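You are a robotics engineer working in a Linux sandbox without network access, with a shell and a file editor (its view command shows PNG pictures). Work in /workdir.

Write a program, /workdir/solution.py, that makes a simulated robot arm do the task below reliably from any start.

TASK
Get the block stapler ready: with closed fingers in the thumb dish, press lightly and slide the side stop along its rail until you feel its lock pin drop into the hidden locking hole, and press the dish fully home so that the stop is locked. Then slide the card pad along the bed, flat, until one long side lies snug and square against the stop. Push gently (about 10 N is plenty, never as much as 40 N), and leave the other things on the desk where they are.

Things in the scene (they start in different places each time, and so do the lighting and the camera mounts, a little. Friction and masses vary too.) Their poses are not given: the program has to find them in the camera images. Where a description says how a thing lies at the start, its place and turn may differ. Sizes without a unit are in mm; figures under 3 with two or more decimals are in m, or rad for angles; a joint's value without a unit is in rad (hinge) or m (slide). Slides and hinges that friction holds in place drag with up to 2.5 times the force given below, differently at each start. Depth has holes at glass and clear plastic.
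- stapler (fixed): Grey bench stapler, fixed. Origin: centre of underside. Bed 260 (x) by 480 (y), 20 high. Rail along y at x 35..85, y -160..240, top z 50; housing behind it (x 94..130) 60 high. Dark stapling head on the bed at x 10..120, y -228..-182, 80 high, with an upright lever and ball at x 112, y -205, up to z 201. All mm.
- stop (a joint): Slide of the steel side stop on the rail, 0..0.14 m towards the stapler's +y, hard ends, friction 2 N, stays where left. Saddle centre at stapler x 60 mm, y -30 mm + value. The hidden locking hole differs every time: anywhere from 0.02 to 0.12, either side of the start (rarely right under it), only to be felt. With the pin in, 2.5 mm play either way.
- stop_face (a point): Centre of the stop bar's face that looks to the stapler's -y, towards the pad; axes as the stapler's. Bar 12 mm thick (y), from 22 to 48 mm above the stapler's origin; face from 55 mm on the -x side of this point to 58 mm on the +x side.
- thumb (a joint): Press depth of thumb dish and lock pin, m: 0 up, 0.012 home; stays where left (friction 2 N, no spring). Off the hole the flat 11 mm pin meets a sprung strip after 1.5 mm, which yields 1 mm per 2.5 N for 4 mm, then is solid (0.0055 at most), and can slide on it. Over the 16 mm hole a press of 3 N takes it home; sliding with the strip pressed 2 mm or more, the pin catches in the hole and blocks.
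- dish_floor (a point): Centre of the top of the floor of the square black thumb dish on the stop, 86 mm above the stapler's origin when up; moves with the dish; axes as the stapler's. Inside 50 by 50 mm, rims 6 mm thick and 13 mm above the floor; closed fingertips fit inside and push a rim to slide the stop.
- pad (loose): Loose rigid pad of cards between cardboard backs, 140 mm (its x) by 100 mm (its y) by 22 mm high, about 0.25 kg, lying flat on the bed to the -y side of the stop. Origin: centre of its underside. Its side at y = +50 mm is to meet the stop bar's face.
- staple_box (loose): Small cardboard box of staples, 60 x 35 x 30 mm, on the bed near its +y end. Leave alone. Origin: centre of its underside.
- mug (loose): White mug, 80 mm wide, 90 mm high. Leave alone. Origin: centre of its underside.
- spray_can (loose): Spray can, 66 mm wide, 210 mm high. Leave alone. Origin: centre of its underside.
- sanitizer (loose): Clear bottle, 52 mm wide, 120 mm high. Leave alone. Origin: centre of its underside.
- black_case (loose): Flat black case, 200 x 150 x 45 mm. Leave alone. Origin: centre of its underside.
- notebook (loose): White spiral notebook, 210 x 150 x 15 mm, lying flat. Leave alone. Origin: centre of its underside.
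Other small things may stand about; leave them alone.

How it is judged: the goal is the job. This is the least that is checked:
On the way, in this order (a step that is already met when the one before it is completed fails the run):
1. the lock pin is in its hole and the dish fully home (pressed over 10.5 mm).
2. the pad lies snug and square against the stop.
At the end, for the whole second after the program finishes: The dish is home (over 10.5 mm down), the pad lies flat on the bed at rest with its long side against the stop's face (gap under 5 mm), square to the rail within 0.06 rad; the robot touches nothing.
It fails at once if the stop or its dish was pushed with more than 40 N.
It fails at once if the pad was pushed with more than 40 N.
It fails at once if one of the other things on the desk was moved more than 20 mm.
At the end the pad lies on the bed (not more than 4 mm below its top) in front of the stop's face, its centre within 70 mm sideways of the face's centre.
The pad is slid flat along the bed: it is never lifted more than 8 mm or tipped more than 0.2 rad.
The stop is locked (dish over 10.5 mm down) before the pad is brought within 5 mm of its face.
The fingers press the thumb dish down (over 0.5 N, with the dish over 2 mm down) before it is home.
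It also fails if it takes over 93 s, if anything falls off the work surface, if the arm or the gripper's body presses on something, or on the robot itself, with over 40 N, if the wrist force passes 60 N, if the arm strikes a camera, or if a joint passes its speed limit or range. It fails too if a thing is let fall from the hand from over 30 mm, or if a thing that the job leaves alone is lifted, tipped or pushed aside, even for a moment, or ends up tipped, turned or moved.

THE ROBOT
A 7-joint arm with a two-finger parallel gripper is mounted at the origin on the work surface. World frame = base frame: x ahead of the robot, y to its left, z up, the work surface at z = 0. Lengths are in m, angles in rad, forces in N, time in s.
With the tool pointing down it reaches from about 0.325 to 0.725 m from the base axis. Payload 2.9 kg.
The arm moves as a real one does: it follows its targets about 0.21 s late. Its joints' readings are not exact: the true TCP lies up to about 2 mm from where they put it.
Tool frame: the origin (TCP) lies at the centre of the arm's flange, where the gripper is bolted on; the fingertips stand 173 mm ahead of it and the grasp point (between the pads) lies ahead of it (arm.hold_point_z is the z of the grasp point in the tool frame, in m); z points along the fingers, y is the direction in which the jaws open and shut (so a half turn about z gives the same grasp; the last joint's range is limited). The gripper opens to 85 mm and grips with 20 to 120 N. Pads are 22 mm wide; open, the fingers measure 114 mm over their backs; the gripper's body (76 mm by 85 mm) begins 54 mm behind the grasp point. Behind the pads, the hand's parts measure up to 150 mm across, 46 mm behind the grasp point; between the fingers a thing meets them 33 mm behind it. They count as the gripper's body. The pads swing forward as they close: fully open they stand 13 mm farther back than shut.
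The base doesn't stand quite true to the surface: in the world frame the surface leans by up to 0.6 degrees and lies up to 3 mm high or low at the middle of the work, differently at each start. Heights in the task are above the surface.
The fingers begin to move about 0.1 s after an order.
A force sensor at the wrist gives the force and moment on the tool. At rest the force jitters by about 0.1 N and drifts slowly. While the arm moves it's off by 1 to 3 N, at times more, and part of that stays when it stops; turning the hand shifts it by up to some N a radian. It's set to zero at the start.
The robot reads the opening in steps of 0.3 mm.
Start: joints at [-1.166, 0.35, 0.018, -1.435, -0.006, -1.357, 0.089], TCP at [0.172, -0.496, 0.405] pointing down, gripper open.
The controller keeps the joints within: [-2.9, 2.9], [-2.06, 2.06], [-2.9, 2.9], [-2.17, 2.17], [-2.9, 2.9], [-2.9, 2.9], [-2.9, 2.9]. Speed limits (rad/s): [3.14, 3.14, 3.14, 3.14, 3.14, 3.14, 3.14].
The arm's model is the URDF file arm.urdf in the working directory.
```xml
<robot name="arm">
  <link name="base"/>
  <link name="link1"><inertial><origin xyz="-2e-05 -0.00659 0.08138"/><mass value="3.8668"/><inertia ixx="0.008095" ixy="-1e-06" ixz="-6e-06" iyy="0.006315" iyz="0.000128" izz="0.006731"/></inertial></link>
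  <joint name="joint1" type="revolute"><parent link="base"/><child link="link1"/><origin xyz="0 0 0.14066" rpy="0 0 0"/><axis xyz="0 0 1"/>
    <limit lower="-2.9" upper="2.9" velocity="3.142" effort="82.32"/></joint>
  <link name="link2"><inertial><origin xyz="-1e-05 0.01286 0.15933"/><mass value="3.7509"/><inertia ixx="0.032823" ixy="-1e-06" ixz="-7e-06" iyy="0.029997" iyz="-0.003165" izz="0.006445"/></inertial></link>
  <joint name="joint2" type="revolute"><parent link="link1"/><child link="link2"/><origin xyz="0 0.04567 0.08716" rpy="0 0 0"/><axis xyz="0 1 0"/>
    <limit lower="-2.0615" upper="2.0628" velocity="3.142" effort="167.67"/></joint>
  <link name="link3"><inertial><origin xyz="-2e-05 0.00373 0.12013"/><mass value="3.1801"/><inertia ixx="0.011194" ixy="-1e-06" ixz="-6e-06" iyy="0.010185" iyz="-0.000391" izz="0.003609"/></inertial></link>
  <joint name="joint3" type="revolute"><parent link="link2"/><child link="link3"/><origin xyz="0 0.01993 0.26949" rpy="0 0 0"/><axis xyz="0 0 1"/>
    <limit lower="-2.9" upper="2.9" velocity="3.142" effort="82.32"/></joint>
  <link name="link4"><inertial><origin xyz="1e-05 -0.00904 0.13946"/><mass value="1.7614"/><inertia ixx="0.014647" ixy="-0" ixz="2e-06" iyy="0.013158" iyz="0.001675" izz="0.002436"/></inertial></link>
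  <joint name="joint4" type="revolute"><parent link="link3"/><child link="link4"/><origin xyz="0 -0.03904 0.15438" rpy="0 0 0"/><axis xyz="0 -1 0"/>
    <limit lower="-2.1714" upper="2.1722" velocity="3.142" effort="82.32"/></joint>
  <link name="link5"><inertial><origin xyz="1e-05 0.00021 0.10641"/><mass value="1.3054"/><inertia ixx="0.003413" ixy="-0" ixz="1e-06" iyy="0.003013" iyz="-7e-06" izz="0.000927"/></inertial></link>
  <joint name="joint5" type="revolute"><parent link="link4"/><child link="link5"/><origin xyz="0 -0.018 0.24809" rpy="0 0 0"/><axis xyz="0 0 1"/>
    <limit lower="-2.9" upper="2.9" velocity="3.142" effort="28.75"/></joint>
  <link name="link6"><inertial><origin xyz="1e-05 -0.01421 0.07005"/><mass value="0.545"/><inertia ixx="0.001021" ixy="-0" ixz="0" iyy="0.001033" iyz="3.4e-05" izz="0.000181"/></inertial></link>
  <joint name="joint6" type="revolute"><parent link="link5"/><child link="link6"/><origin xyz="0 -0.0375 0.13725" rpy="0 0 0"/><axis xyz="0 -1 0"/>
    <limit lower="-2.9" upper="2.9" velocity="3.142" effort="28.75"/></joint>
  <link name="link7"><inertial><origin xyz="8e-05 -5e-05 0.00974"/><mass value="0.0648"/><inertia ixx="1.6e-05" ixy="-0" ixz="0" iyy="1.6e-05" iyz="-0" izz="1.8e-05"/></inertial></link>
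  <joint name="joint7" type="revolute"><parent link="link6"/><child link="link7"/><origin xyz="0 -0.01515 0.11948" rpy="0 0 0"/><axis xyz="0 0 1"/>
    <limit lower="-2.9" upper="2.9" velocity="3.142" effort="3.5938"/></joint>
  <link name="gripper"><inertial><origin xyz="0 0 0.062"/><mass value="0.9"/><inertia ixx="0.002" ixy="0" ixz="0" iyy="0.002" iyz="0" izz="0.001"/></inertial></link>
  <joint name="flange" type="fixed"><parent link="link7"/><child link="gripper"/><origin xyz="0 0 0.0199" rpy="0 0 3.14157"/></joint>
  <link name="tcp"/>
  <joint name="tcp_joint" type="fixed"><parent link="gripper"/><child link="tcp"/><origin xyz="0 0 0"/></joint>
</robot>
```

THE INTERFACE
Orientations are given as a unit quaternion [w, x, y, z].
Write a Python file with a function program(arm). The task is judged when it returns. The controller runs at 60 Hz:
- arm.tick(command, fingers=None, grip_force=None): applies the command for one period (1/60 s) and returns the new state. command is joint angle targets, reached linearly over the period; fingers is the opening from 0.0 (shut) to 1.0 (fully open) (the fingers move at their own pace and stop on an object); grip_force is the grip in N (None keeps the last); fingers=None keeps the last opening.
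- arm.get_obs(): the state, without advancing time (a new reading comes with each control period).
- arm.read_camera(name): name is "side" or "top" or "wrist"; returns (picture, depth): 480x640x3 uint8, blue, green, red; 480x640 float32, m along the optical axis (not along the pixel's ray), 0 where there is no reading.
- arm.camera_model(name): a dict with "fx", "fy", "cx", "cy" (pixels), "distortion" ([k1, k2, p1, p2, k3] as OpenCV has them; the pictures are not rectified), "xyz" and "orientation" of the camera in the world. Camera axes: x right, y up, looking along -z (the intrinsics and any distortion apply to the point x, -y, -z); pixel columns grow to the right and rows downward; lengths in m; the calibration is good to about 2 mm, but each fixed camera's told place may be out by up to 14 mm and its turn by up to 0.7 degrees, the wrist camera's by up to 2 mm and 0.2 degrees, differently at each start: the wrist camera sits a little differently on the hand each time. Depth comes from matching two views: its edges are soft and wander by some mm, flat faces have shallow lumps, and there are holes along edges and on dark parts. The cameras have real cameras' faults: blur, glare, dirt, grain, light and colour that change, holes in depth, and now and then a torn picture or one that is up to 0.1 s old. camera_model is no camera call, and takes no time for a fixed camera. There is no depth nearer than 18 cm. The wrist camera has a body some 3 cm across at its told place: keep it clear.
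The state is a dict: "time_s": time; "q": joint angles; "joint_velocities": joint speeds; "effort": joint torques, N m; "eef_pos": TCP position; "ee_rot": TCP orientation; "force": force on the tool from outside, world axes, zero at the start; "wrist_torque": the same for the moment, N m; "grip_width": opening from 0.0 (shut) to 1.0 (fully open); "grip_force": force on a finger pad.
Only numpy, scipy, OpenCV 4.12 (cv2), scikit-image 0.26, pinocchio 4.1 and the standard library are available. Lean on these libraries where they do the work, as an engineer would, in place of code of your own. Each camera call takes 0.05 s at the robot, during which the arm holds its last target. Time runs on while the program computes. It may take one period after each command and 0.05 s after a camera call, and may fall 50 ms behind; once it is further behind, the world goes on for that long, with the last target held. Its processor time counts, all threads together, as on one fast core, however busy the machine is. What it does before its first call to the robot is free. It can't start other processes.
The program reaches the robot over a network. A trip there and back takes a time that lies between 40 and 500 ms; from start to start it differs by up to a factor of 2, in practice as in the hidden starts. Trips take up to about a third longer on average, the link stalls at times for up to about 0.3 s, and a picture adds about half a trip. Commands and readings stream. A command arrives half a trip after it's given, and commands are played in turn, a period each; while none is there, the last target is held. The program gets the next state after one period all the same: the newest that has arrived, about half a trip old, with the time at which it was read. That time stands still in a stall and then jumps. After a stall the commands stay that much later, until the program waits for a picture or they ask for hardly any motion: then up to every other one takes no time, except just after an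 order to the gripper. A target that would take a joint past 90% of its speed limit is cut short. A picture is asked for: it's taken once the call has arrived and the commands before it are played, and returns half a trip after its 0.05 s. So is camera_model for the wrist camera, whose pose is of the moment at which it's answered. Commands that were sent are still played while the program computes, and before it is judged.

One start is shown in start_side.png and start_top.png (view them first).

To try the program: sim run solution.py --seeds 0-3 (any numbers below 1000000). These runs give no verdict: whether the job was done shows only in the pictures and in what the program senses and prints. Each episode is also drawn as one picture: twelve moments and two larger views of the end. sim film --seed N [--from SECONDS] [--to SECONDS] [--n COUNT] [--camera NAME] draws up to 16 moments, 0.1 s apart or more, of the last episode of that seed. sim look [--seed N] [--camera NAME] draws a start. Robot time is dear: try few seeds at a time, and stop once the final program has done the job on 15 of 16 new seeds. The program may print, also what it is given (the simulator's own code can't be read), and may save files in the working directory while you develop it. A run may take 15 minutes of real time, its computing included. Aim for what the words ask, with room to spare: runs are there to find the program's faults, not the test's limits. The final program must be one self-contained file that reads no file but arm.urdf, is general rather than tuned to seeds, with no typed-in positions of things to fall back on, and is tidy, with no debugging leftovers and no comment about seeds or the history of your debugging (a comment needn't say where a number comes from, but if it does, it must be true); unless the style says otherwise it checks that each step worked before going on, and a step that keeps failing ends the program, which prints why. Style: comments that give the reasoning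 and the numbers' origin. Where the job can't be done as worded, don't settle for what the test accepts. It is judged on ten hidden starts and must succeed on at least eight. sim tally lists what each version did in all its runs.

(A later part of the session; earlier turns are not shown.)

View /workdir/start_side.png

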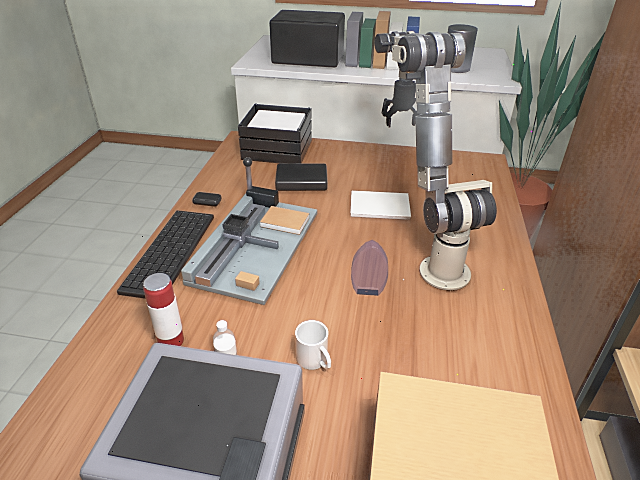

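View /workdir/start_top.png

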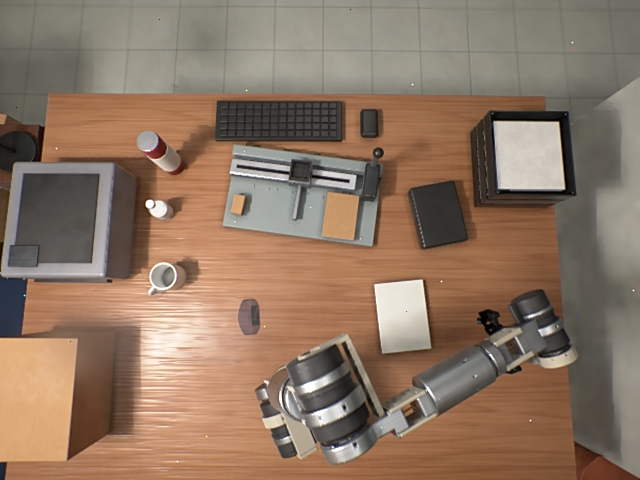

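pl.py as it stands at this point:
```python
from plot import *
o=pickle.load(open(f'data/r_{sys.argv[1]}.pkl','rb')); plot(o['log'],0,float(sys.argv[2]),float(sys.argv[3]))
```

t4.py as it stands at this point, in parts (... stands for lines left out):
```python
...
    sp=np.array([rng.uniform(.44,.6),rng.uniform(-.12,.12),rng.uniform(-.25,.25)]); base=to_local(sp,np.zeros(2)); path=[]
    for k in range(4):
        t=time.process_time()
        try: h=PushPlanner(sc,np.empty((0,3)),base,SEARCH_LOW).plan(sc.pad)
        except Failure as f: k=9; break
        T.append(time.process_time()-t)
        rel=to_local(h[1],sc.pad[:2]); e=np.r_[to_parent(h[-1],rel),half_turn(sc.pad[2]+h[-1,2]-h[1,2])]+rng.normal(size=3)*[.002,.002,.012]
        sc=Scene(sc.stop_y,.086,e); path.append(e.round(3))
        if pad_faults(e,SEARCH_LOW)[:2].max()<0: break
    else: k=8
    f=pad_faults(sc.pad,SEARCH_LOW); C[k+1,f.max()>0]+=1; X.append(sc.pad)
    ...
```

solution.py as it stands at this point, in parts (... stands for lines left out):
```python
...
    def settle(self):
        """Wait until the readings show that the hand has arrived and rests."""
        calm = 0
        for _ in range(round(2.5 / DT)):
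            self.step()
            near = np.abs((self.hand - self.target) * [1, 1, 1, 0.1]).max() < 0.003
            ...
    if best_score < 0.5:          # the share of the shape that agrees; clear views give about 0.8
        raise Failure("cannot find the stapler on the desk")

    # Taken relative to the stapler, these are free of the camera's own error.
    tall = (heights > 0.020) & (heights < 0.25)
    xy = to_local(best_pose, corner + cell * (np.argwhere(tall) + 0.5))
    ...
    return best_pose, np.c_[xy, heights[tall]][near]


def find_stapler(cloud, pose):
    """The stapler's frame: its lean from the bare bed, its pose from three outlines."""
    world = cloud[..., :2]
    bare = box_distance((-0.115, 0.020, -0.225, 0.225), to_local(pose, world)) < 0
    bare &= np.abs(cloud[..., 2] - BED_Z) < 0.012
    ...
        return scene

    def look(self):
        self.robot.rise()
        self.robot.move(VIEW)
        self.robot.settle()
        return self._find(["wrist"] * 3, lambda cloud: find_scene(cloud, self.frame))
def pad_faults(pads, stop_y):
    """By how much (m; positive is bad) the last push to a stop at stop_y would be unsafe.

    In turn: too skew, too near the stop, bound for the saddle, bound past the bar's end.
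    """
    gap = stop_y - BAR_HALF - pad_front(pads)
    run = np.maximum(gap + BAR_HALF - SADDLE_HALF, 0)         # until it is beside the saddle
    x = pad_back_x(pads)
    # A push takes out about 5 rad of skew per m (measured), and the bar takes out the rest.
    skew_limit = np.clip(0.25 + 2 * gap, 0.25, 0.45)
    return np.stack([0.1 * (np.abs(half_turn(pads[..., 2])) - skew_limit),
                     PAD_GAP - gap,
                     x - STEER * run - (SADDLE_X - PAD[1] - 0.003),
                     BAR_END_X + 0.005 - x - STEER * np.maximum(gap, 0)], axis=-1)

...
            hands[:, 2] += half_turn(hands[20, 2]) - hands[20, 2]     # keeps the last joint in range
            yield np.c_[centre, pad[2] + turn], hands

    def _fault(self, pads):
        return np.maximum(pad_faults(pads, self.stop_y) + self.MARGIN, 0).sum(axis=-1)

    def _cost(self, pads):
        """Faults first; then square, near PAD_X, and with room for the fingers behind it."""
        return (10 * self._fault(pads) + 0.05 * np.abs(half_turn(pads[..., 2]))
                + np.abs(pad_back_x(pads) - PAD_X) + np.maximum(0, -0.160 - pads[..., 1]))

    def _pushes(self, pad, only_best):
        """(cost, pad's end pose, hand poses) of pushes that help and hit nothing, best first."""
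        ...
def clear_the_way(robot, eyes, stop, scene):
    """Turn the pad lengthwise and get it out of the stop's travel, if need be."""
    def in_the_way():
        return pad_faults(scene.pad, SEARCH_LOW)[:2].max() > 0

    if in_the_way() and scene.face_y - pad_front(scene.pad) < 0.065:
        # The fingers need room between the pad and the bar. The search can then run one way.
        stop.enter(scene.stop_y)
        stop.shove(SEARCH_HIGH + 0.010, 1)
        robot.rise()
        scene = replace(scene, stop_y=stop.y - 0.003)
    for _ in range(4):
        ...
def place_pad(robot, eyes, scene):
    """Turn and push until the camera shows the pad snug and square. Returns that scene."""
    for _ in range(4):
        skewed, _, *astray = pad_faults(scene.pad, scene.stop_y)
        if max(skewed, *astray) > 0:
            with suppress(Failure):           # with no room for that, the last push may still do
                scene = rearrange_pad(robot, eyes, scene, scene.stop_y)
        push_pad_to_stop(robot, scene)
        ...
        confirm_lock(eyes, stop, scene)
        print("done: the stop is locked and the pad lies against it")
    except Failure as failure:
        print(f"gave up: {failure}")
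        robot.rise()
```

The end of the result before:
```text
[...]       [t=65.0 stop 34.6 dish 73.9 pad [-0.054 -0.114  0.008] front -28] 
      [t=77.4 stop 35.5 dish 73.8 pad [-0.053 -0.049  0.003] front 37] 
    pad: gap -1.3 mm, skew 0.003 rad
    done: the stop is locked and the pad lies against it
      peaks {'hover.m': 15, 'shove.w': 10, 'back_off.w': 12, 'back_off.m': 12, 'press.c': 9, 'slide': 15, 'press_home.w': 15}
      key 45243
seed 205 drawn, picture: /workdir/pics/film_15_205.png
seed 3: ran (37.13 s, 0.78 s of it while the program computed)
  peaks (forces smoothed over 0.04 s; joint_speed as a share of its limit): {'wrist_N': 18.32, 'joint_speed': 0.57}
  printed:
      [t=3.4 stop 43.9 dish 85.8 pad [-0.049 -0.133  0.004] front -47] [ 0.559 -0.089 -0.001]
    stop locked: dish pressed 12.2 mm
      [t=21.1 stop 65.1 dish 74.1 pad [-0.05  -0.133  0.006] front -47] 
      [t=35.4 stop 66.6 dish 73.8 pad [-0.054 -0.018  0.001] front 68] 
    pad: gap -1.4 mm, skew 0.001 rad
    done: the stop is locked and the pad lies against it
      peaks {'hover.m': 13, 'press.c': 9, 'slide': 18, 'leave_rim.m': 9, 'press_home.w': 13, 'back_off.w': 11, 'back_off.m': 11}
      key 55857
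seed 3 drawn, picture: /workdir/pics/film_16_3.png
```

```bash
cd /workdir; cat > tb.py <<'E'
import pickle,sys,itertools
L=pickle.load(open(f'data/r_{sys.argv[1]}.pkl','rb'))['log']
G=[(k,list(g)) for k,g in itertools.groupby(L,key=lambda l:l[0])]
print(' | '.join(f'{k} {n[1][0][1]-g[0][1]:.1f}' for (k,g),n in zip(G,G[1:])))
E
python tb.py 45243; sim film --seed 205 --from 17 --to 40 --n 12 --camera top; python pl.py 45243 3 79
```

```text
survey 0.0 | survey.m 1.8 | settle 1.0 | enter 0.0 | enter.m 1.0 | settle 0.6 | tare 0.1 | enter.c 1.0 | settle 0.3 | _correct_height.c 1.3 | hover.m 0.4 | shove.c 2.8 | shove.w 0.6 | shove.m 0.4 | settle 2.5 | rise.m 1.2 | lower_beside_pad 0.0 | lower_beside_pad.m 2.4 | settle 0.6 | tare 0.1 | lower_beside_pad.c 1.2 | rearrange_pad.c 3.6 | back_off.w 0.5 | back_off.m 0.4 | settle 0.4 | rise.m 0.7 | look.m 1.1 | settle 0.9 | lower_beside_pad 0.0 | lower_beside_pad.m 2.6 | settle 0.5 | tare 0.1 | lower_beside_pad.c 1.2 | rearrange_pad.c 6.0 | back_off.w 0.5 | back_off.m 0.4 | settle 0.3 | rise.m 0.6 | look.m 1.1 | settle 0.9 | enter 0.0 | enter.m 1.1 | settle 0.5 | tare 0.1 | enter.c 0.9 | hover.m 0.4 | shove.c 0.6 | shove.w 0.6 | shove.m 0.4 | settle 0.4 | press.c 1.8 | slide 10.7 | leave_rim.m 0.4 | leave_rim.w 0.3 | press.c 2.0 | press_home.w 0.4 | hover.m 0.6 | rise.m 0.4 | look.m 1.0 | settle 1.0 | lower_beside_pad 0.0 | lower_beside_pad.m 2.2 | settle 0.5 | tare 0.1 | lower_beside_pad.c 1.3 | <genexpr>.c 3.7 | back_off.w 0.5 | back_off.m 0.4 | settle 0.6 | rise.m 0.7 | look.m 1.6
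picture: /workdir/pics/part_1_205.png
```

View /workdir/pics/part_1_205.png

View /workdir/m.png

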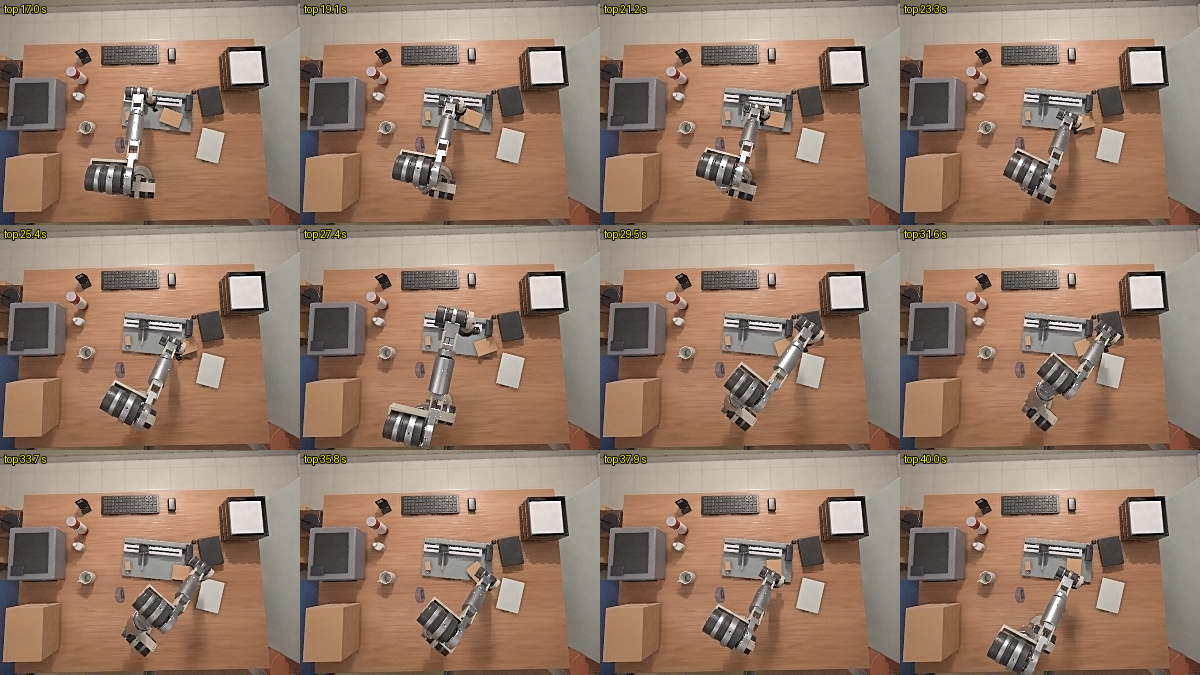

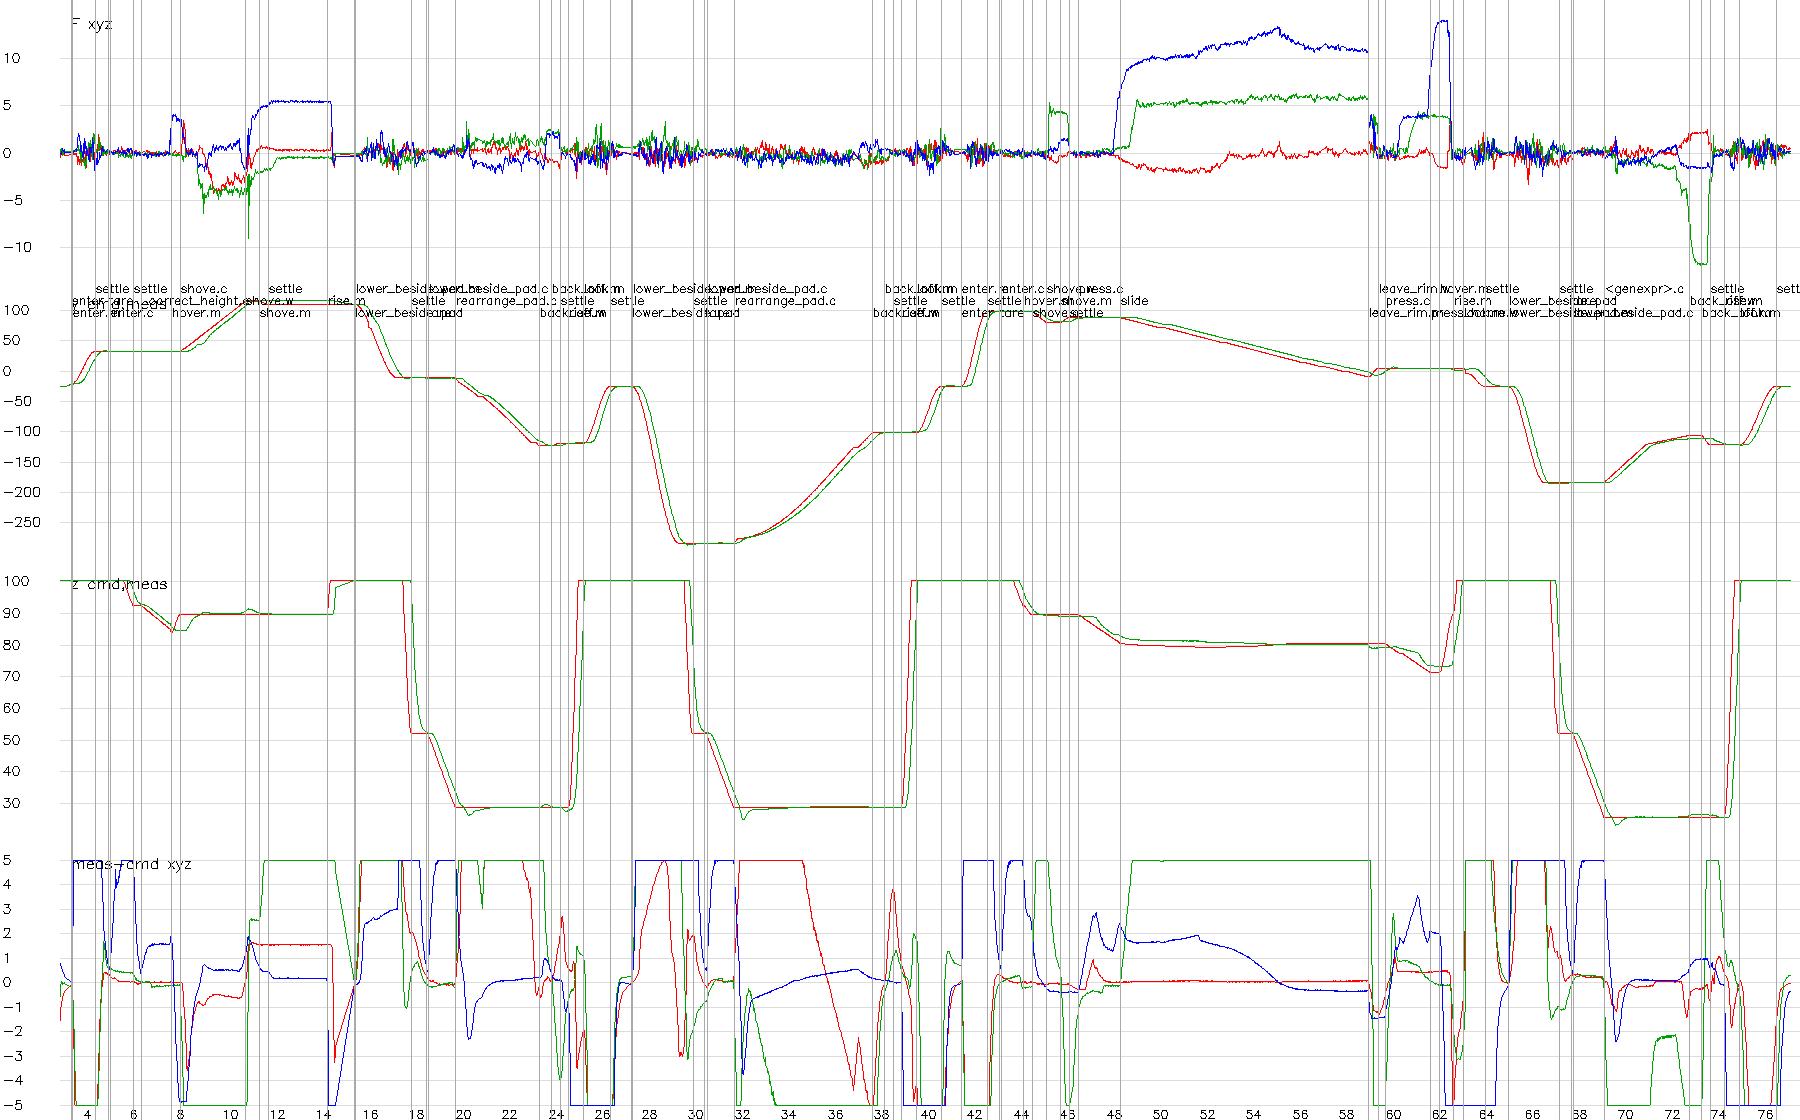

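```bash
cd /workdir; python - <<'E'
s=open('solution.py').read()
def rep(a,b):
    global s
    assert s.count(a)==1,a
    s=s.replace(a,b)
def between(a,b,new):
    global s
    i=s.index(a); j=s.index(b,i) if b else len(s)
    s=s[:i]+new+s[j:]
between('    # Taken relative to the stapler','\n\ndef find_stapler(','''    # Taken relative to the stapler, the other things are free of the camera's own error.
    xy = to_local(best_pose, corner + cell * (np.moveaxis(np.indices(heights.shape), 0, -1) + 0.5))
    near = np.abs(box_distance(BED, xy) - 0.075) < 0.050      # not the bed's own soft edge
    tops = np.where(near & (heights > 0.025) & (heights < 0.25), heights, 0)
    tops = cv2.dilate(tops, np.ones((5, 5)))                  # 16 mm for soft edges and depth holes
    return best_pose, np.c_[xy[tops > 0], tops[tops > 0]]
''')
rep('''    In turn: too skew, too near the stop, bound for the saddle, bound past the bar's end.
''','''    In turn: too near the stop, too skew, no bed behind it for the fingers, bound for
    the saddle, bound past the bar's end.
''')
rep('''[0.1 * (np.abs(half_turn(pads[..., 2])) - skew_limit),
                     PAD_GAP - gap,
''','''[PAD_GAP - gap,
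                     0.1 * (np.abs(half_turn(pads[..., 2])) - skew_limit),
                     BED[2] + PAD[3] + LANDING_GAP + FINGER_HALF - pads[..., 1],
''')
rep('''        """Faults first; then square, near PAD_X, and with room for the fingers behind it."""
        return (10 * self._fault(pads) + 0.05 * np.abs(half_turn(pads[..., 2]))
                + np.abs(pad_back_x(pads) - PAD_X) + np.maximum(0, -0.160 - pads[..., 1]))
''','''        """Faults count most; after that the pad had best be square and near PAD_X."""
        faults = np.maximum(pad_faults(pads, self.stop_y) + self.MARGIN, 0).sum(axis=-1)
        return 10 * faults + 0.05 * np.abs(half_turn(pads[..., 2])) + np.abs(pad_back_x(pads) - PAD_X)
''')
between('    def _fault','    def _cost','')
rep('SEARCH_LOW)[:2].max()','SEARCH_LOW)[:3].max()')
rep('''        skewed, _, *astray = pad_faults(scene.pad, scene.stop_y)
        if max(skewed, *astray) > 0:
''','''        if pad_faults(scene.pad, scene.stop_y)[1:].max() > 0:     # nearness no longer matters
''')
rep('round(2.5 / DT)','round(2.0 / DT)')
rep('''        robot.rise()
'''+'''''' if False else '''        print(f"gave up: {failure}")
        robot.rise()
''','''        print(f"gave up: {failure}")
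        with suppress(Failure):
            robot.rise()
''')
open('solution.py','w').write(s)
E
sed -i 's/\[:2\].max()<0/[:3].max()<0/; s/np.empty((0,3))/CL[i%2]/; s/^rng=/CL=[np.empty((0,3)),np.array([[x,y,.045] for x in np.arange(-.16,.1,.008) for y in np.arange(-.3,-.25,.008)])]\nrng=/' t4.py; python t4.py; cat solution.py
```

```text
2 [-0.046 -0.124 -1.492] 0.098 [-0.54 -0.24] [-0.054 -0.141 -1.368] [-0.09  -0.156 -0.497] [-0.056 -0.121  0.028] [-0.03  -0.032 -0.05  -0.013 -0.033]
3 [-0.054 -0.115  1.388] 0.075 [-0.49 -0.13] [-0.086 -0.16   1.011] [-0.07  -0.164  0.528] [-0.067 -0.159  0.412] [-0.064 -0.155  0.364] [-0.045 -0.002 -0.016 -0.008 -0.045]
2 [-0.046 -0.124  1.458] 0.098 [-0.52 -0.04] [-0.056 -0.137 -1.43 ] [-0.048 -0.087  0.007] [-0.053 -0.112 -0.008] [-0.023 -0.033 -0.059 -0.01  -0.032]
8 [-0.045 -0.124 -1.55 ] 0.032 [-0.47 -0.13] [-0.052 -0.1    0.927] [-0.049 -0.098  0.888] [-0.08  -0.164  0.884] [-0.059 -0.17   0.658] [-0.048  0.027 -0.001  0.008 -0.063]
2 [-0.055 -0.106  1.36 ] 0.098 [-0.51 -0.14] [-0.091 -0.148  1.374] [-0.057 -0.152  0.375] [-0.057 -0.151  0.336] [-0.042 -0.004 -0.02  -0.001 -0.05 ]
8 [-0.05  -0.119  1.379] 0.091 [-0.52  0.08] [-0.079 -0.163  1.041] [-0.061 -0.165  0.618] [-0.061 -0.163  0.526] [-0.053 -0.15   0.405] [-0.038  0.004 -0.021  0.006 -0.056]
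2 [-0.045 -0.108  1.429] 0.098 [-0.57 -0.05] [-0.054 -0.128 -1.395] [-0.045 -0.076  0.023] [-0.057 -0.114  0.009] [-0.025 -0.033 -0.057 -0.013 -0.03 ]
Counter({(1, np.False_): 146, (2, np.False_): 97, (3, np.False_): 4, (9, np.True_): 2, (4, np.False_): 1}) [[-0.089 -0.17  -0.345]
 [-0.081 -0.165 -0.283]
 [-0.058 -0.133 -0.002]
 [-0.049 -0.102  0.308]
 [-0.04  -0.094  0.658]] [0.16584163 1.28790311 2.26439978]
"""Lock the block stapler's side stop by feel, then slide the card pad against it.

1. The top camera finds the stapler roughly; the wrist camera then measures the
   stapler, the stop and the pad. Only depth is used, so glare and colour matter little.
2. A pad that lies crosswise reaches into the stop's travel and could not be turned next
   to a locked stop. It is first pushed round and out of the way, never towards the stop.
3. The closed fingers press the dish and slide the stop until the pin drops.
4. Two fingers push the pad up to the stop (at 100 mm it is too wide to grasp).

Units are m, rad, N and s. Places are in the stapler's frame once that is known.
A pose in the plane is (x, y, yaw); a box is (x_min, x_max, y_min, y_max).
"""
from contextlib import suppress
from dataclasses import dataclass, replace
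from itertools import product

import cv2
import numpy as np
import pinocchio as pin
from scipy.optimize import least_squares
from scipy.spatial.transform import Rotation

cv2.setNumThreads(1)

# Sizes from the task description.
DT = 1 / 60
TIP = 0.173                       # flange to closed fingertips
BED, BED_Z = (-0.130, 0.130, -0.240, 0.240), 0.020
RAIL, RAIL_Z = (0.035, 0.085, -0.160, 0.240), 0.050
HEAD, HEAD_Z = (0.010, 0.120, -0.228, -0.182), 0.080
PAD, PAD_Z = (-0.070, 0.070, -0.050, 0.050), 0.042
DISH_X, DISH_Z, RIM_Z = 0.060, 0.086, 0.099
BAR_HALF, BAR_Z = 0.006, 0.048
STRIP_DEPTH = 0.0055              # the deepest the dish goes off the hole
HOME_DEPTH = 0.0105
LEVER, LEVER_Z = (0.097, 0.127, -0.220, -0.190), 0.201    # with room for its ball
FINGER_HALF = 0.011               # half a finger's width
FULL_OPENING = 0.085
# The saddle's y for slide values 0.02 and 0.12, widened by 3 mm. With the 2.5 mm by
# which the pin drops early, that covers the error in the stop's measured place.
SEARCH_LOW, SEARCH_HIGH = -0.013, 0.093

# Sizes measured in wrist depth pictures and by touch.
HOUSING = (0.094, 0.130, -0.180, 0.240)
BAR_END_X = -0.080                # the bar is centred on the dish in y
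SADDLE_X, SADDLE_HALF = 0.026, 0.035
RIM_PLAY = 0.012                  # closed fingers on the floor, from the dish's centre to a rim

# From here the wrist camera sees the bed, rail and head, unhidden by the fingers.
VIEW = np.array([-0.027, -0.025, 0.347, 0.0])
CLEAR_Z = 0.125                   # fingertip height that clears all but the lever

# The dish's friction (5 N at most) leaves 6 N for the strip: 2.4 mm, and 2 mm is needed.
PRESS_FORCE = 11.0
# A blocked hand gains about 2 N per mm of command (measured), so even a reaction
# that takes a whole second adds only 20 N at this speed.
SEARCH_SPEED = 0.010
PAD_X = -0.054                    # the pad is on the bed here and clears the saddle's skirt
# Until the stop is locked, 5 mm must stay free before the pad. The sliding stop may
# overrun by up to 10 mm, and the rest is for the camera's error.
PAD_GAP = 0.020
PUSH_Z = (BED_Z + PAD_Z) / 2      # fingertips half way up the pad's side
STEER = 0.25                      # the slope at which the last push can safely steer
LANDING_GAP = 0.008               # between the pad and the fingers that come down beside it


class Failure(Exception):
    """A step did not work; the message says why."""


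# ---------------------------------------------------------------- plane geometry

def turned(xy, angle):
    x, y, cos, sin = xy[..., 0], xy[..., 1], np.cos(angle), np.sin(angle)
    return np.stack([cos * x - sin * y, sin * x + cos * y], axis=-1)


def to_local(pose, xy):
    return turned(xy - pose[..., :2], -pose[..., 2])


def to_parent(pose, xy):
    return turned(xy, pose[..., 2]) + pose[..., :2]


def box_outline(box, spacing=0.005):
    corners = np.array([[box[0], box[2]], [box[1], box[2]], [box[1], box[3]], [box[0], box[3]]])
    return np.vstack([np.linspace(a, b, 2 + int(np.linalg.norm(b - a) / spacing))
                      for a, b in zip(corners, np.roll(corners, 1, axis=0))])


def box_distance(box, xy):
    """Distance past the box's sides: negative inside."""
    x, y = xy[..., 0], xy[..., 1]
    return np.maximum(np.maximum(box[0] - x, x - box[1]), np.maximum(box[2] - y, y - box[3]))


def half_turn(angle):
    """The pad and the gripper look the same after a half turn."""
    return (angle + np.pi / 2) % np.pi - np.pi / 2


def surface_frame(pose, plane=(0.0, 0.0, 0.0)):
    """The frame at a world pose that stands on the plane z = a x + b y + c."""
    a, b, c = plane
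    rotation = pin.exp3(np.array([b, -a, 0.0])) @ pin.rpy.rpyToMatrix(0.0, 0.0, pose[2])
    return pin.SE3(rotation, np.array([pose[0], pose[1], a * pose[0] + b * pose[1] + c]))


# ---------------------------------------------------------------- the arm

class Robot:
    """Moves the downward hand. A hand pose is (x, y, z, yaw) of the closed fingertips.

    Under more than about 5 N the joints' play and friction let the hand trail its
    target by up to 20 mm, so in contact the measured pose is the one to believe.
    """

    ELBOW_LIMIT = 2.14            # a little inside joint 4's range
    NEAREST = 0.335               # from the base's axis; at that limit the hand then tilts 0.14 rad

    def __init__(self, arm):
        self.arm = arm
        self.model = pin.buildModelFromUrdf("arm.urdf")
        tcp = self.model.frames[self.model.getFrameId("tcp")]
        offset = tcp.placement * pin.SE3(np.eye(3), np.array([0.0, 0.0, TIP]))
        self.tip = self.model.addFrame(pin.Frame("tip", tcp.parentJoint, offset, pin.OP_FRAME))
        self.data = self.model.createData()
        self.state = arm.get_obs()
        self.q = np.array(self.state["q"], float)
        self.fresh = True
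        self.force_zero = np.zeros(3)
        self.set_frame(pin.SE3.Identity())

    def set_frame(self, frame):
        self.frame = frame
        self.target = self._hand_pose(self.q)

    def _tip_placement(self, q):
        pin.framesForwardKinematics(self.model, self.data, np.asarray(q, float))
        return self.data.oMf[self.tip]

    def _hand_pose(self, q):
        tip = self.frame.actInv(self._tip_placement(q))
        return np.r_[tip.translation, np.arctan2(tip.rotation[1, 0], tip.rotation[0, 0])]

    @property
    def hand(self):
        return self._hand_pose(self.state["q"])

    @property
    def force(self):
        return self.frame.rotation.T @ (self.state["force"] - self.force_zero)

    def _solve_joints(self):
        """Newton steps from the last command; joint 3, the spare one, stays put."""
        goal = self.frame * pin.SE3(pin.rpy.rpyToMatrix(np.pi, 0.0, self.target[3]), self.target[:3])
        weight = np.repeat([1.0, 0.03], 3)    # at the elbow's limit, tilt rather than miss
        for _ in range(2):
            tip = self._tip_placement(self.q)
            error = np.r_[goal.translation - tip.translation, pin.log3(goal.rotation @ tip.rotation.T)]
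            jacobian = pin.computeFrameJacobian(self.model, self.data, self.q, self.tip,
                                                pin.LOCAL_WORLD_ALIGNED)
            for free in ([0, 1, 3, 4, 5, 6], [0, 1, 4, 5, 6]):
                q = self.q.copy()
                q[free] += np.linalg.lstsq(weight[:, None] * jacobian[:, free], weight * error, rcond=None)[0]
                if abs(q[3]) <= self.ELBOW_LIMIT:
                    break
            if np.abs(q - self.q).max() > 0.1:
                raise Failure("the place is out of the arm's reach")
            self.q = q

    def step(self, target=None, fingers=None):
        """One control period."""
        if target is not None:
            self.target = np.array(target, float)
            self._solve_joints()
        before = self.state["time_s"]
        self.state = self.arm.tick(self.q, fingers=fingers)
        self.fresh = self.state["time_s"] > before

    def wait(self, seconds):
        for _ in range(round(seconds / DT)):
            self.step()

    def settle(self):
        """Wait until the readings show that the hand has arrived and rests."""
        calm = 0
        for _ in range(round(2.0 / DT)):
            self.step()
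            near = np.abs((self.hand - self.target) * [1, 1, 1, 0.1]).max() < 0.003
            calm = calm + self.fresh if near and np.abs(self.state["joint_velocities"]).max() < 0.02 else 0
            if calm >= 6:
                return

    def tare(self):
        """Zero the force at rest, since every move leaves some offset in it."""
        self.settle()
        readings = []
        for _ in range(6):
            self.step()
            readings.append(self.state["force"])
        self.force_zero = np.mean(readings, axis=0)

    def move(self, goal, speed=0.25, turn_speed=1.0):
        """A straight move that starts and ends smoothly."""
        start, way = self.target, goal - self.target
        steps = round(max(0.4, np.linalg.norm(way[:3]) / speed, abs(way[3]) / turn_speed) / DT)
        for s in np.arange(1, steps + 1) / steps:
            self.step(start + way * s * s * (3 - 2 * s))

    def creep(self, goal, speed, until):
        """A steady move that stops, and returns True, as soon as until() holds.

        It pauses while the link stalls, so as not to press on blindly.
        """
        start, way = self.target, goal - self.target
        length = max(np.linalg.norm(way[:3]), 0.05 * abs(way[3]), 1e-6)
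        done = 0.0
        while done < 1 and not until():
            done = min(1.0, done + self.fresh * speed * DT / length)
            self.step(start + way * done)
        return until()

    def at(self, x=None, y=None, z=None, yaw=None):
        """The present target with some coordinates replaced."""
        return np.array([old if new is None else new for old, new in zip(self.target, (x, y, z, yaw))])

    def rise(self):
        self.move(self.at(z=max(self.target[2], CLEAR_Z)), 0.15)


def tip_setback(opening):
    """How far the fingertips stand behind their closed place: they swing on an arc, 13 mm in all."""
    return 0.013 * opening ** 2.5


# ---------------------------------------------------------------- seeing

@dataclass
class Scene:
    stop_y: float                 # centre of the dish and of the bar
    dish_z: float                 # the dish's floor
    pad: np.ndarray

    @property
    def face_y(self):
        return self.stop_y - BAR_HALF


def read_cloud(arm, name):
    """World points per pixel, NaN where there is no depth."""
    depth = cv2.medianBlur(arm.read_camera(name)[1], 3)
    model = arm.camera_model(name)
    matrix = np.array([[model["fx"], 0, model["cx"]], [0, model["fy"], model["cy"]], [0, 0, 1]])
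    rows, cols = depth.shape
    pixels = np.dstack(np.meshgrid(np.arange(float(cols)), np.arange(float(rows)))).reshape(-1, 1, 2)
    flat = cv2.undistortPoints(pixels, matrix, np.asarray(model["distortion"])).reshape(rows, cols, 2)
    rays = np.dstack([flat[..., 0], -flat[..., 1], -np.ones_like(depth)])
    rotation = Rotation.from_quat(model["orientation"], scalar_first=True).as_matrix()
    return (rays * np.where(depth > 0, depth, np.nan)[..., None]) @ rotation.T + model["xyz"]


def fit_plane(points, tolerances):
    """(a, b, c) of z = a x + b y + c, refitted to ever closer points."""
    if len(points) < 500:
        raise Failure("too little depth to fit a plane")
    terms = np.c_[points[:, :2], np.ones(len(points))]
    plane = np.array([0, 0, np.median(points[:, 2])])
    for tolerance in tolerances:
        near = np.abs(terms @ plane - points[:, 2]) < tolerance
        plane = np.linalg.lstsq(terms[near], points[near, 2], rcond=None)[0]
    return plane


def height_above(plane, points):
    return points[..., 2] - points[..., :2] @ plane[:2] - plane[2]


def outline(mask, xy):
    """The places of the outer edges of a mask's large patches, without the picture's border."""
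    mask = cv2.morphologyEx(mask.astype(np.uint8), cv2.MORPH_OPEN, np.ones((3, 3), np.uint8))
    contours = cv2.findContours(mask, cv2.RETR_EXTERNAL, cv2.CHAIN_APPROX_NONE)[0]
    contours = [c[:, 0] for c in contours if cv2.contourArea(c) > 300]
    if not contours:
        return np.empty((0, 2))
    cols, rows = np.vstack(contours).T
    inner = (cols > 3) & (cols < mask.shape[1] - 4) & (rows > 3)
    return xy[rows[inner], cols[inner]]


def fit_boxes(edges, pose, scale, what):
    """The pose that lays each (box, edge points) pair together. Stray points weigh little."""
    def misses(p):
        return np.concatenate([box_distance(box, to_local(p, points)) for box, points in edges])

    if len(misses(pose)) < 150:
        raise Failure(f"cannot see the {what}")
    fit = least_squares(misses, pose, loss="cauchy", f_scale=scale)
    if np.median(np.abs(fit.fun)) > 2 * scale:
        raise Failure(f"what is seen does not fit the {what}")
    return fit.x


def survey_desk(cloud):
    """The stapler's rough pose, and points (x, y, z) on the things that stand near it.

    The stapler's four height levels are matched against a map of the desk, at every turn.
    """
    cell, reach, half = 0.008, 0.96, 0.32
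    points = cloud[::2, ::2].reshape(-1, 3)
    points = points[(np.abs(points[:, :2]) < reach).all(axis=1) & (points[:, 2] > -0.04)]
    desk = fit_plane(points[points[:, 2] < 0.03], (0.02, 0.008, 0.005))
    corner = points[:, :2].min(axis=0)
    cells = ((points[:, :2] - corner) / cell).astype(int)
    heights = np.full(cells.max(axis=0) + 1, np.nan)
    heights[tuple(cells.T)] = height_above(desk, points)
    # Desk; bed with what lies on it; rail and housing; head and lever.
    bands = [(-0.010, 0.010), (0.011, 0.048), (0.040, 0.070), (0.068, 0.220)]
    levels = np.dstack([(heights > low) & (heights < high) for low, high in bands]).astype(np.float32)
< truncated lines 333-556 >
... Otherwise the pin jams in the hole, or rising fingers drag the dish up again.
        """
        robot = self.robot
        self.y = robot.hand[1] - direction * RIM_PLAY
        robot.move(robot.at(y=self.y + direction * RIM_PLAY / 2), 0.05)
        robot.wait(0.3)

    def press_home(self):
        """Press the dish down to whatever is solid, and let go. True if that was its home."""
        self.press(8.0)
        self.robot.wait(0.4)
        depth = self.depth
        self.hover()
        if depth > HOME_DEPTH:
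            print(f"stop locked: dish pressed {1000 * depth:.1f} mm")
        return depth > HOME_DEPTH

    def search(self, begin, end):
        """Feel for the hole from `begin` to `end`. True if the stop is then locked."""
        direction = np.sign(end - begin)
        for _ in range(3):                    # a false alarm only interrupts the search
            caught = self.shove(begin, direction) or self.slide(end, direction)
            self.leave_rim(direction)
            if not caught:
                return False
            if self.press_home():
                return True
        raise Failure("the stop keeps catching but the dish does not go home")


def lock_stop(stop, scene):
    """Search both ways from the start; the longer way first, as the hole is likelier there."""
    start, overlap = scene.stop_y, 0.004
    up = (max(start - overlap, SEARCH_LOW), SEARCH_HIGH)
    down = (min(start + overlap, SEARCH_HIGH), SEARCH_LOW)
    spans = sorted([(up[1] - up[0], up), (down[0] - down[1], down)], reverse=True)
    stop.enter(start)
    if not any(stop.search(*span) for length, span in spans if length > 0):
        raise Failure("the pin found no hole")


# ---------------------------------------------------------------- the pad

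def pad_front(pads):
    """The y of the pad's foremost corner. `pads` is one pose or many, here and below."""
    return pads[..., 1] + PAD[1] * np.abs(np.sin(pads[..., 2])) + PAD[3] * np.abs(np.cos(pads[..., 2]))


def pad_back_x(pads):
    """The x of the middle of the pad's back, which stays put while a push squares the pad."""
    return pads[..., 0] + PAD[3] * np.sin(half_turn(pads[..., 2]))


def pad_faults(pads, stop_y):
    """By how much (m; positive is bad) the last push to a stop at stop_y would be unsafe.

    In turn: too near the stop, too skew, no bed behind it for the fingers, bound for
    the saddle, bound past the bar's end.
    """
    gap = stop_y - BAR_HALF - pad_front(pads)
    run = np.maximum(gap + BAR_HALF - SADDLE_HALF, 0)         # until it is beside the saddle
    x = pad_back_x(pads)
    # A push takes out about 5 rad of skew per m (measured), and the bar takes out the rest.
    skew_limit = np.clip(0.25 + 2 * gap, 0.25, 0.45)
    return np.stack([PAD_GAP - gap,
                     0.1 * (np.abs(half_turn(pads[..., 2])) - skew_limit),
                     BED[2] + PAD[3] + LANDING_GAP + FINGER_HALF - pads[..., 1],
                     x - STEER * run - (SADDLE_X - PAD[1] - 0.003),
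                     BAR_END_X + 0.005 - x - STEER * np.maximum(gap, 0)], axis=-1)


class PushPlanner:
    """Finds pushes along arcs that bring the pad to where the last push can take over.

    A slowly pushed slab moves along the force, and its path bends by (the force's lever
    about its centre) / c^2, where c is the mean radius of its underside. If that force's
    line passes between two fingers, at a slant that their friction can hold, the pad
    moves as if it were fixed to the hand.
    """

    OPENING = 0.5
    HALF_GAP = OPENING * FULL_OPENING / 2
    C = 0.048                                 # 46 mm for an even 140 x 100 mm slab, rounded up
    SLANTS = np.radians([-30, -15, 0, 15, 30])                # the fingers held 0.6 when measured
    BENDS = [0.0] + [sign / r for sign in (1, -1) for r in (0.036, 0.042, 0.05, 0.065, 0.09, 0.15)]
    # The half-open hand as boxes, each from its own height up: fingers, links, body with camera.
    HAND = [((-0.014, 0.014, -0.035, 0.035), BED_Z),
            ((-0.022, 0.022, -0.057, 0.057), 0.060),
            ((-0.045, 0.110, -0.075, 0.075), 0.110)]
    MARGIN = 0.005                            # pushes ended within this of their plans

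    def __init__(self, scene, clutter, base, stop_y):
        """`base` is the arm's axis; stop_y is the lowest place at which the stop may be locked."""
        self.base, self.stop_y = base, stop_y
        y = scene.stop_y
        boxes = [(RAIL, RAIL_Z), (HEAD, HEAD_Z), (LEVER, LEVER_Z),
                 ((SADDLE_X, HOUSING[0], y - SADDLE_HALF, y + SADDLE_HALF), RIM_Z),
                 ((BAR_END_X, RAIL[0], scene.face_y - 0.005, y), BAR_Z)]    # with the 5 mm to keep free
        outlines = [(box_outline(box), top) for box, top in boxes]
        points = np.vstack([clutter] + [np.c_[xy, np.full(len(xy), top)] for xy, top in outlines])
        # Only the hand's body can get past the rail's near side, and nothing gets past the stop.
        self.obstacles = points[((points[:, 0] < RAIL[0] + 0.01) | (points[:, 2] > 0.110)) & (points[:, 1] < y + 0.1)]

    def _room(self, poses, box, bottom):
        """For each pose, the distance to the obstacles from a box that begins at height `bottom`."""
        points = self.obstacles[self.obstacles[:, 2] > bottom, :2]
        return box_distance(box, to_local(poses[:, None], points)).min(axis=1)

    def _arcs(self, pad):
        """Yield (pad poses, hand poses) of stable pushes. The hand's begin with where it comes down."""
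        for side, slant, bend in product(range(4), self.SLANTS, self.BENDS):
            # x points from the pushed side into the pad, y along that side.
            depth, half_length = (PAD[1], PAD[3]) if side % 2 == 0 else (PAD[3], PAD[1])
            line = -(self.C ** 2 * bend + depth * np.sin(slant)) / np.cos(slant)
            limit = half_length - self.HALF_GAP - 0.008       # both fingers stay on the side
            middle = np.clip(line, -limit, limit)
            if abs(line - middle) > self.HALF_GAP:
                continue
            hand = np.array([-depth - FINGER_HALF, middle])
            heading = np.array([np.cos(slant), np.sin(slant)])
            # 50 steps, in each of which the hand goes 5 mm.
            step = 0.005 / np.linalg.norm(heading + bend * turned(hand, np.pi / 2))
            turn = bend * step * np.arange(51)
            normal = pad[2] + side * np.pi / 2 + turn
            moves = step * turned(heading, (normal[1:] + normal[:-1]) / 2)
            centre = pad[:2] + np.vstack([[0, 0], np.cumsum(moves, axis=0)])
            hands = np.c_[centre + turned(hand, normal), normal]
            hands = np.vstack([np.r_[to_parent(hands[0], np.array([-LANDING_GAP, 0])), normal[0]], hands])
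            hands[:, 2] += half_turn(hands[20, 2]) - hands[20, 2]     # keeps the last joint in range
            yield np.c_[centre, pad[2] + turn], hands

    def _cost(self, pads):
        """Faults count most; after that the pad had best be square and near PAD_X."""
        faults = np.maximum(pad_faults(pads, self.stop_y) + self.MARGIN, 0).sum(axis=-1)
        return 10 * faults + 0.05 * np.abs(half_turn(pads[..., 2])) + np.abs(pad_back_x(pads) - PAD_X)

    def _pushes(self, pad, only_best):
        """(cost, pad's end pose, hand poses) of pushes that help and hit nothing, best first."""
        found, bound = [], self._cost(pad)
        for pads, hands in self._arcs(pad):
            costs = self._cost(pads) + 0.0002 * np.arange(len(pads))
            if costs.min() >= bound:
                continue
            # The pad keeps 3 mm from everything, and its centre 40 mm inside the bed so that
            # it cannot tip. Where it starts with less, it may not get worse.
            pad_room = np.minimum(self._room(pads, PAD, BED_Z) - 0.003, -box_distance(BED, pads[:, :2]) - 0.040)
            pad_free = pad_room > min(0, pad_room[0] - 0.001)
            hand_free = np.linalg.norm(hands[:, :2] - self.base, axis=1) > Robot.NEAREST
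            hand_free &= np.abs(hands[:, 2]) < 2.1
            for box, bottom in self.HAND:
                hand_free &= self._room(hands, box, bottom) > 0.004
            costs[~np.logical_and.accumulate(pad_free & hand_free[1:] & hand_free[0])] = np.inf
            last = np.argmin(costs)
            if last > 0 and costs[last] < bound:
                found.append((costs[last], pads[last], hands[:last + 2]))
                bound = costs[last] if only_best else bound
        return sorted(found, key=lambda push: push[0])

    def plan(self, pad):
        """The hand poses of the next push: the best one, or else the first of the best pair."""
        pushes = self._pushes(pad, only_best=False)
        if not pushes:
            raise Failure("there is no room to move the pad")
        if pad_faults(pushes[0][1], self.stop_y).max() < -self.MARGIN / 2:
            return pushes[0][2]
        distinct = {}                         # like ends have like sequels; 12 take about a second
        for push in pushes:
            distinct.setdefault(tuple(np.round(push[1] / [0.025, 0.025, 0.3])), push)
        pairs = [(min([cost] + [sequel[0] for sequel in self._pushes(end, only_best=True)]), hands)
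                 for cost, end, hands in list(distinct.values())[:12]]
        return min(pairs, key=lambda pair: pair[0])[1]


def lower_beside_pad(robot, pose, opening):
    robot.step(fingers=opening)
    robot.move(np.r_[pose[:2], CLEAR_Z, pose[2]])
    robot.move(robot.at(z=BAR_Z + 0.004), 0.12)
    robot.tare()
    if robot.creep(robot.at(z=PUSH_Z - tip_setback(opening)), 0.020, lambda: robot.force[2] > 5):
        raise Failure("no room for the fingers beside the pad")


def back_off(robot, way):
    """Take the fingers off the pad's side before they rise, so that they cannot lift it."""
    robot.wait(0.5)
    robot.move(robot.at(*(robot.hand[:2] + way)), 0.04)
    robot.settle()


def rearrange_pad(robot, eyes, scene, stop_y):
    """One planned push; returns the new scene. It needs only about 1 N, so the arm tracks well."""
    base = robot.frame.inverse().translation[:2]
    hands = PushPlanner(scene, eyes.clutter, base, stop_y).plan(scene.pad)
    lower_beside_pad(robot, hands[0], PushPlanner.OPENING)
    for pose in hands[1:]:
        if robot.creep(robot.at(x=pose[0], y=pose[1], yaw=pose[2]), 0.045,
                       lambda: np.linalg.norm(robot.force) > 8):
            break                             # it has met something; the next look tells more
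    back_off(robot, turned(hands[0, :2] - hands[1, :2], robot.target[3] - hands[0, 2]) / 2)
    scene = eyes.look()
    print(f"pad moved: skew {scene.pad[2]:.2f} rad")
    return scene


def clear_the_way(robot, eyes, stop, scene):
    """Turn the pad lengthwise and get it out of the stop's travel, if need be."""
    def in_the_way():
        return pad_faults(scene.pad, SEARCH_LOW)[:3].max() > 0

    if in_the_way() and scene.face_y - pad_front(scene.pad) < 0.065:
        # The fingers need room between the pad and the bar. The search can then run one way.
        stop.enter(scene.stop_y)
        stop.shove(SEARCH_HIGH + 0.010, 1)
        robot.rise()
        scene = replace(scene, stop_y=stop.y - 0.003)
    for _ in range(4):
        if in_the_way():
            scene = rearrange_pad(robot, eyes, scene, SEARCH_LOW)
    if in_the_way():
        raise Failure("the pad stays in the stop's way")
    return scene


def push_pad_to_stop(robot, scene):
    """Push the pad's back with two spread fingers, which square it, until it bears on the stop."""
    opening, outer = 0.7, 0.043               # the fingers' backs are then 43 mm off the axis
    pad = scene.pad
    # Steer towards PAD_X; a pad near the rail has to get there before it is beside the saddle.
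    shift = PAD_X - pad_back_x(pad)
    run = max((scene.stop_y - SADDLE_HALF if shift < 0 else scene.face_y - 0.008) - pad_front(pad), 0.001)
    shift = np.clip(shift, -1.2 * STEER * run, 1.2 * STEER * run)
    # The fingers straddle the slanting line through the pad's centre, as far as they
    # may: the links, 60 mm from the hand's axis, have to pass the stapling head.
    x = min((pad[0] + pad_back_x(pad)) / 2 - PAD[3] * shift / run, HEAD[0] - 0.065)
    edge = to_parent(pad, box_outline(PAD))
    begin = edge[np.abs(edge[:, 0] - x) < outer, 1].min() - FINGER_HALF - LANDING_GAP
    lower_beside_pad(robot, np.array([x, begin, np.pi / 2]), opening)

    snug = scene.face_y - 2 * PAD[3] - FINGER_HALF
    near = max(begin, snug - 0.008)
    touch = min(begin + LANDING_GAP, near)
    # The target may have to pass the snug place by the stop's play and the arm's give.
    legs = [(x, touch, 0.035), (x + shift, min(touch + run, near), 0.035),
            (x + shift, near, 0.035), (x + shift, snug + 0.035, 0.008)]

    def bears():
        return robot.force[1] < -7            # enough to take up the locked stop's play as well

    if not any(robot.creep(robot.at(x, y), speed, bears) for x, y, speed in legs):
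        raise Failure("the pad does not come to bear on the stop")
    back_off(robot, np.array([0, -0.010]))


def place_pad(robot, eyes, scene):
    """Turn and push until the camera shows the pad snug and square. Returns that scene."""
    for _ in range(4):
        if pad_faults(scene.pad, scene.stop_y)[1:].max() > 0:     # nearness no longer matters
            with suppress(Failure):           # with no room for that, the last push may still do
                scene = rearrange_pad(robot, eyes, scene, scene.stop_y)
        push_pad_to_stop(robot, scene)
        scene = eyes.look()
        _, y, skew = scene.pad
        gap = scene.face_y - y - PAD[3]
        print(f"pad: gap {1000 * gap:.1f} mm, skew {skew:.3f} rad")
        # Half the skew that is allowed. Soft depth edges make gaps look up to 2 mm smaller.
        if gap < 0.0015 and abs(skew) < 0.03:
            return scene
    raise Failure("the pad does not come to lie square against the stop")


# ---------------------------------------------------------------- the job

def confirm_lock(eyes, stop, scene):
    """If the camera doubts that the dish is home, press it again. Returns the newest scene."""
    if stop.seen_home(scene):
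        return scene
    stop.enter(scene.stop_y)
    if not stop.press_home():
        raise Failure("the dish does not stay home")
    return eyes.look()


def program(arm):
    robot = Robot(arm)
    eyes = Eyes(robot)
    try:
        scene = eyes.survey()
        stop = Stop(robot, scene)
        lock_stop(stop, clear_the_way(robot, eyes, stop, scene))
        scene = confirm_lock(eyes, stop, eyes.look())
        scene = place_pad(robot, eyes, scene)
        confirm_lock(eyes, stop, scene)
        print("done: the stop is locked and the pad lies against it")
    except Failure as failure:
        print(f"gave up: {failure}")
        with suppress(Failure):
            robot.rise()
```

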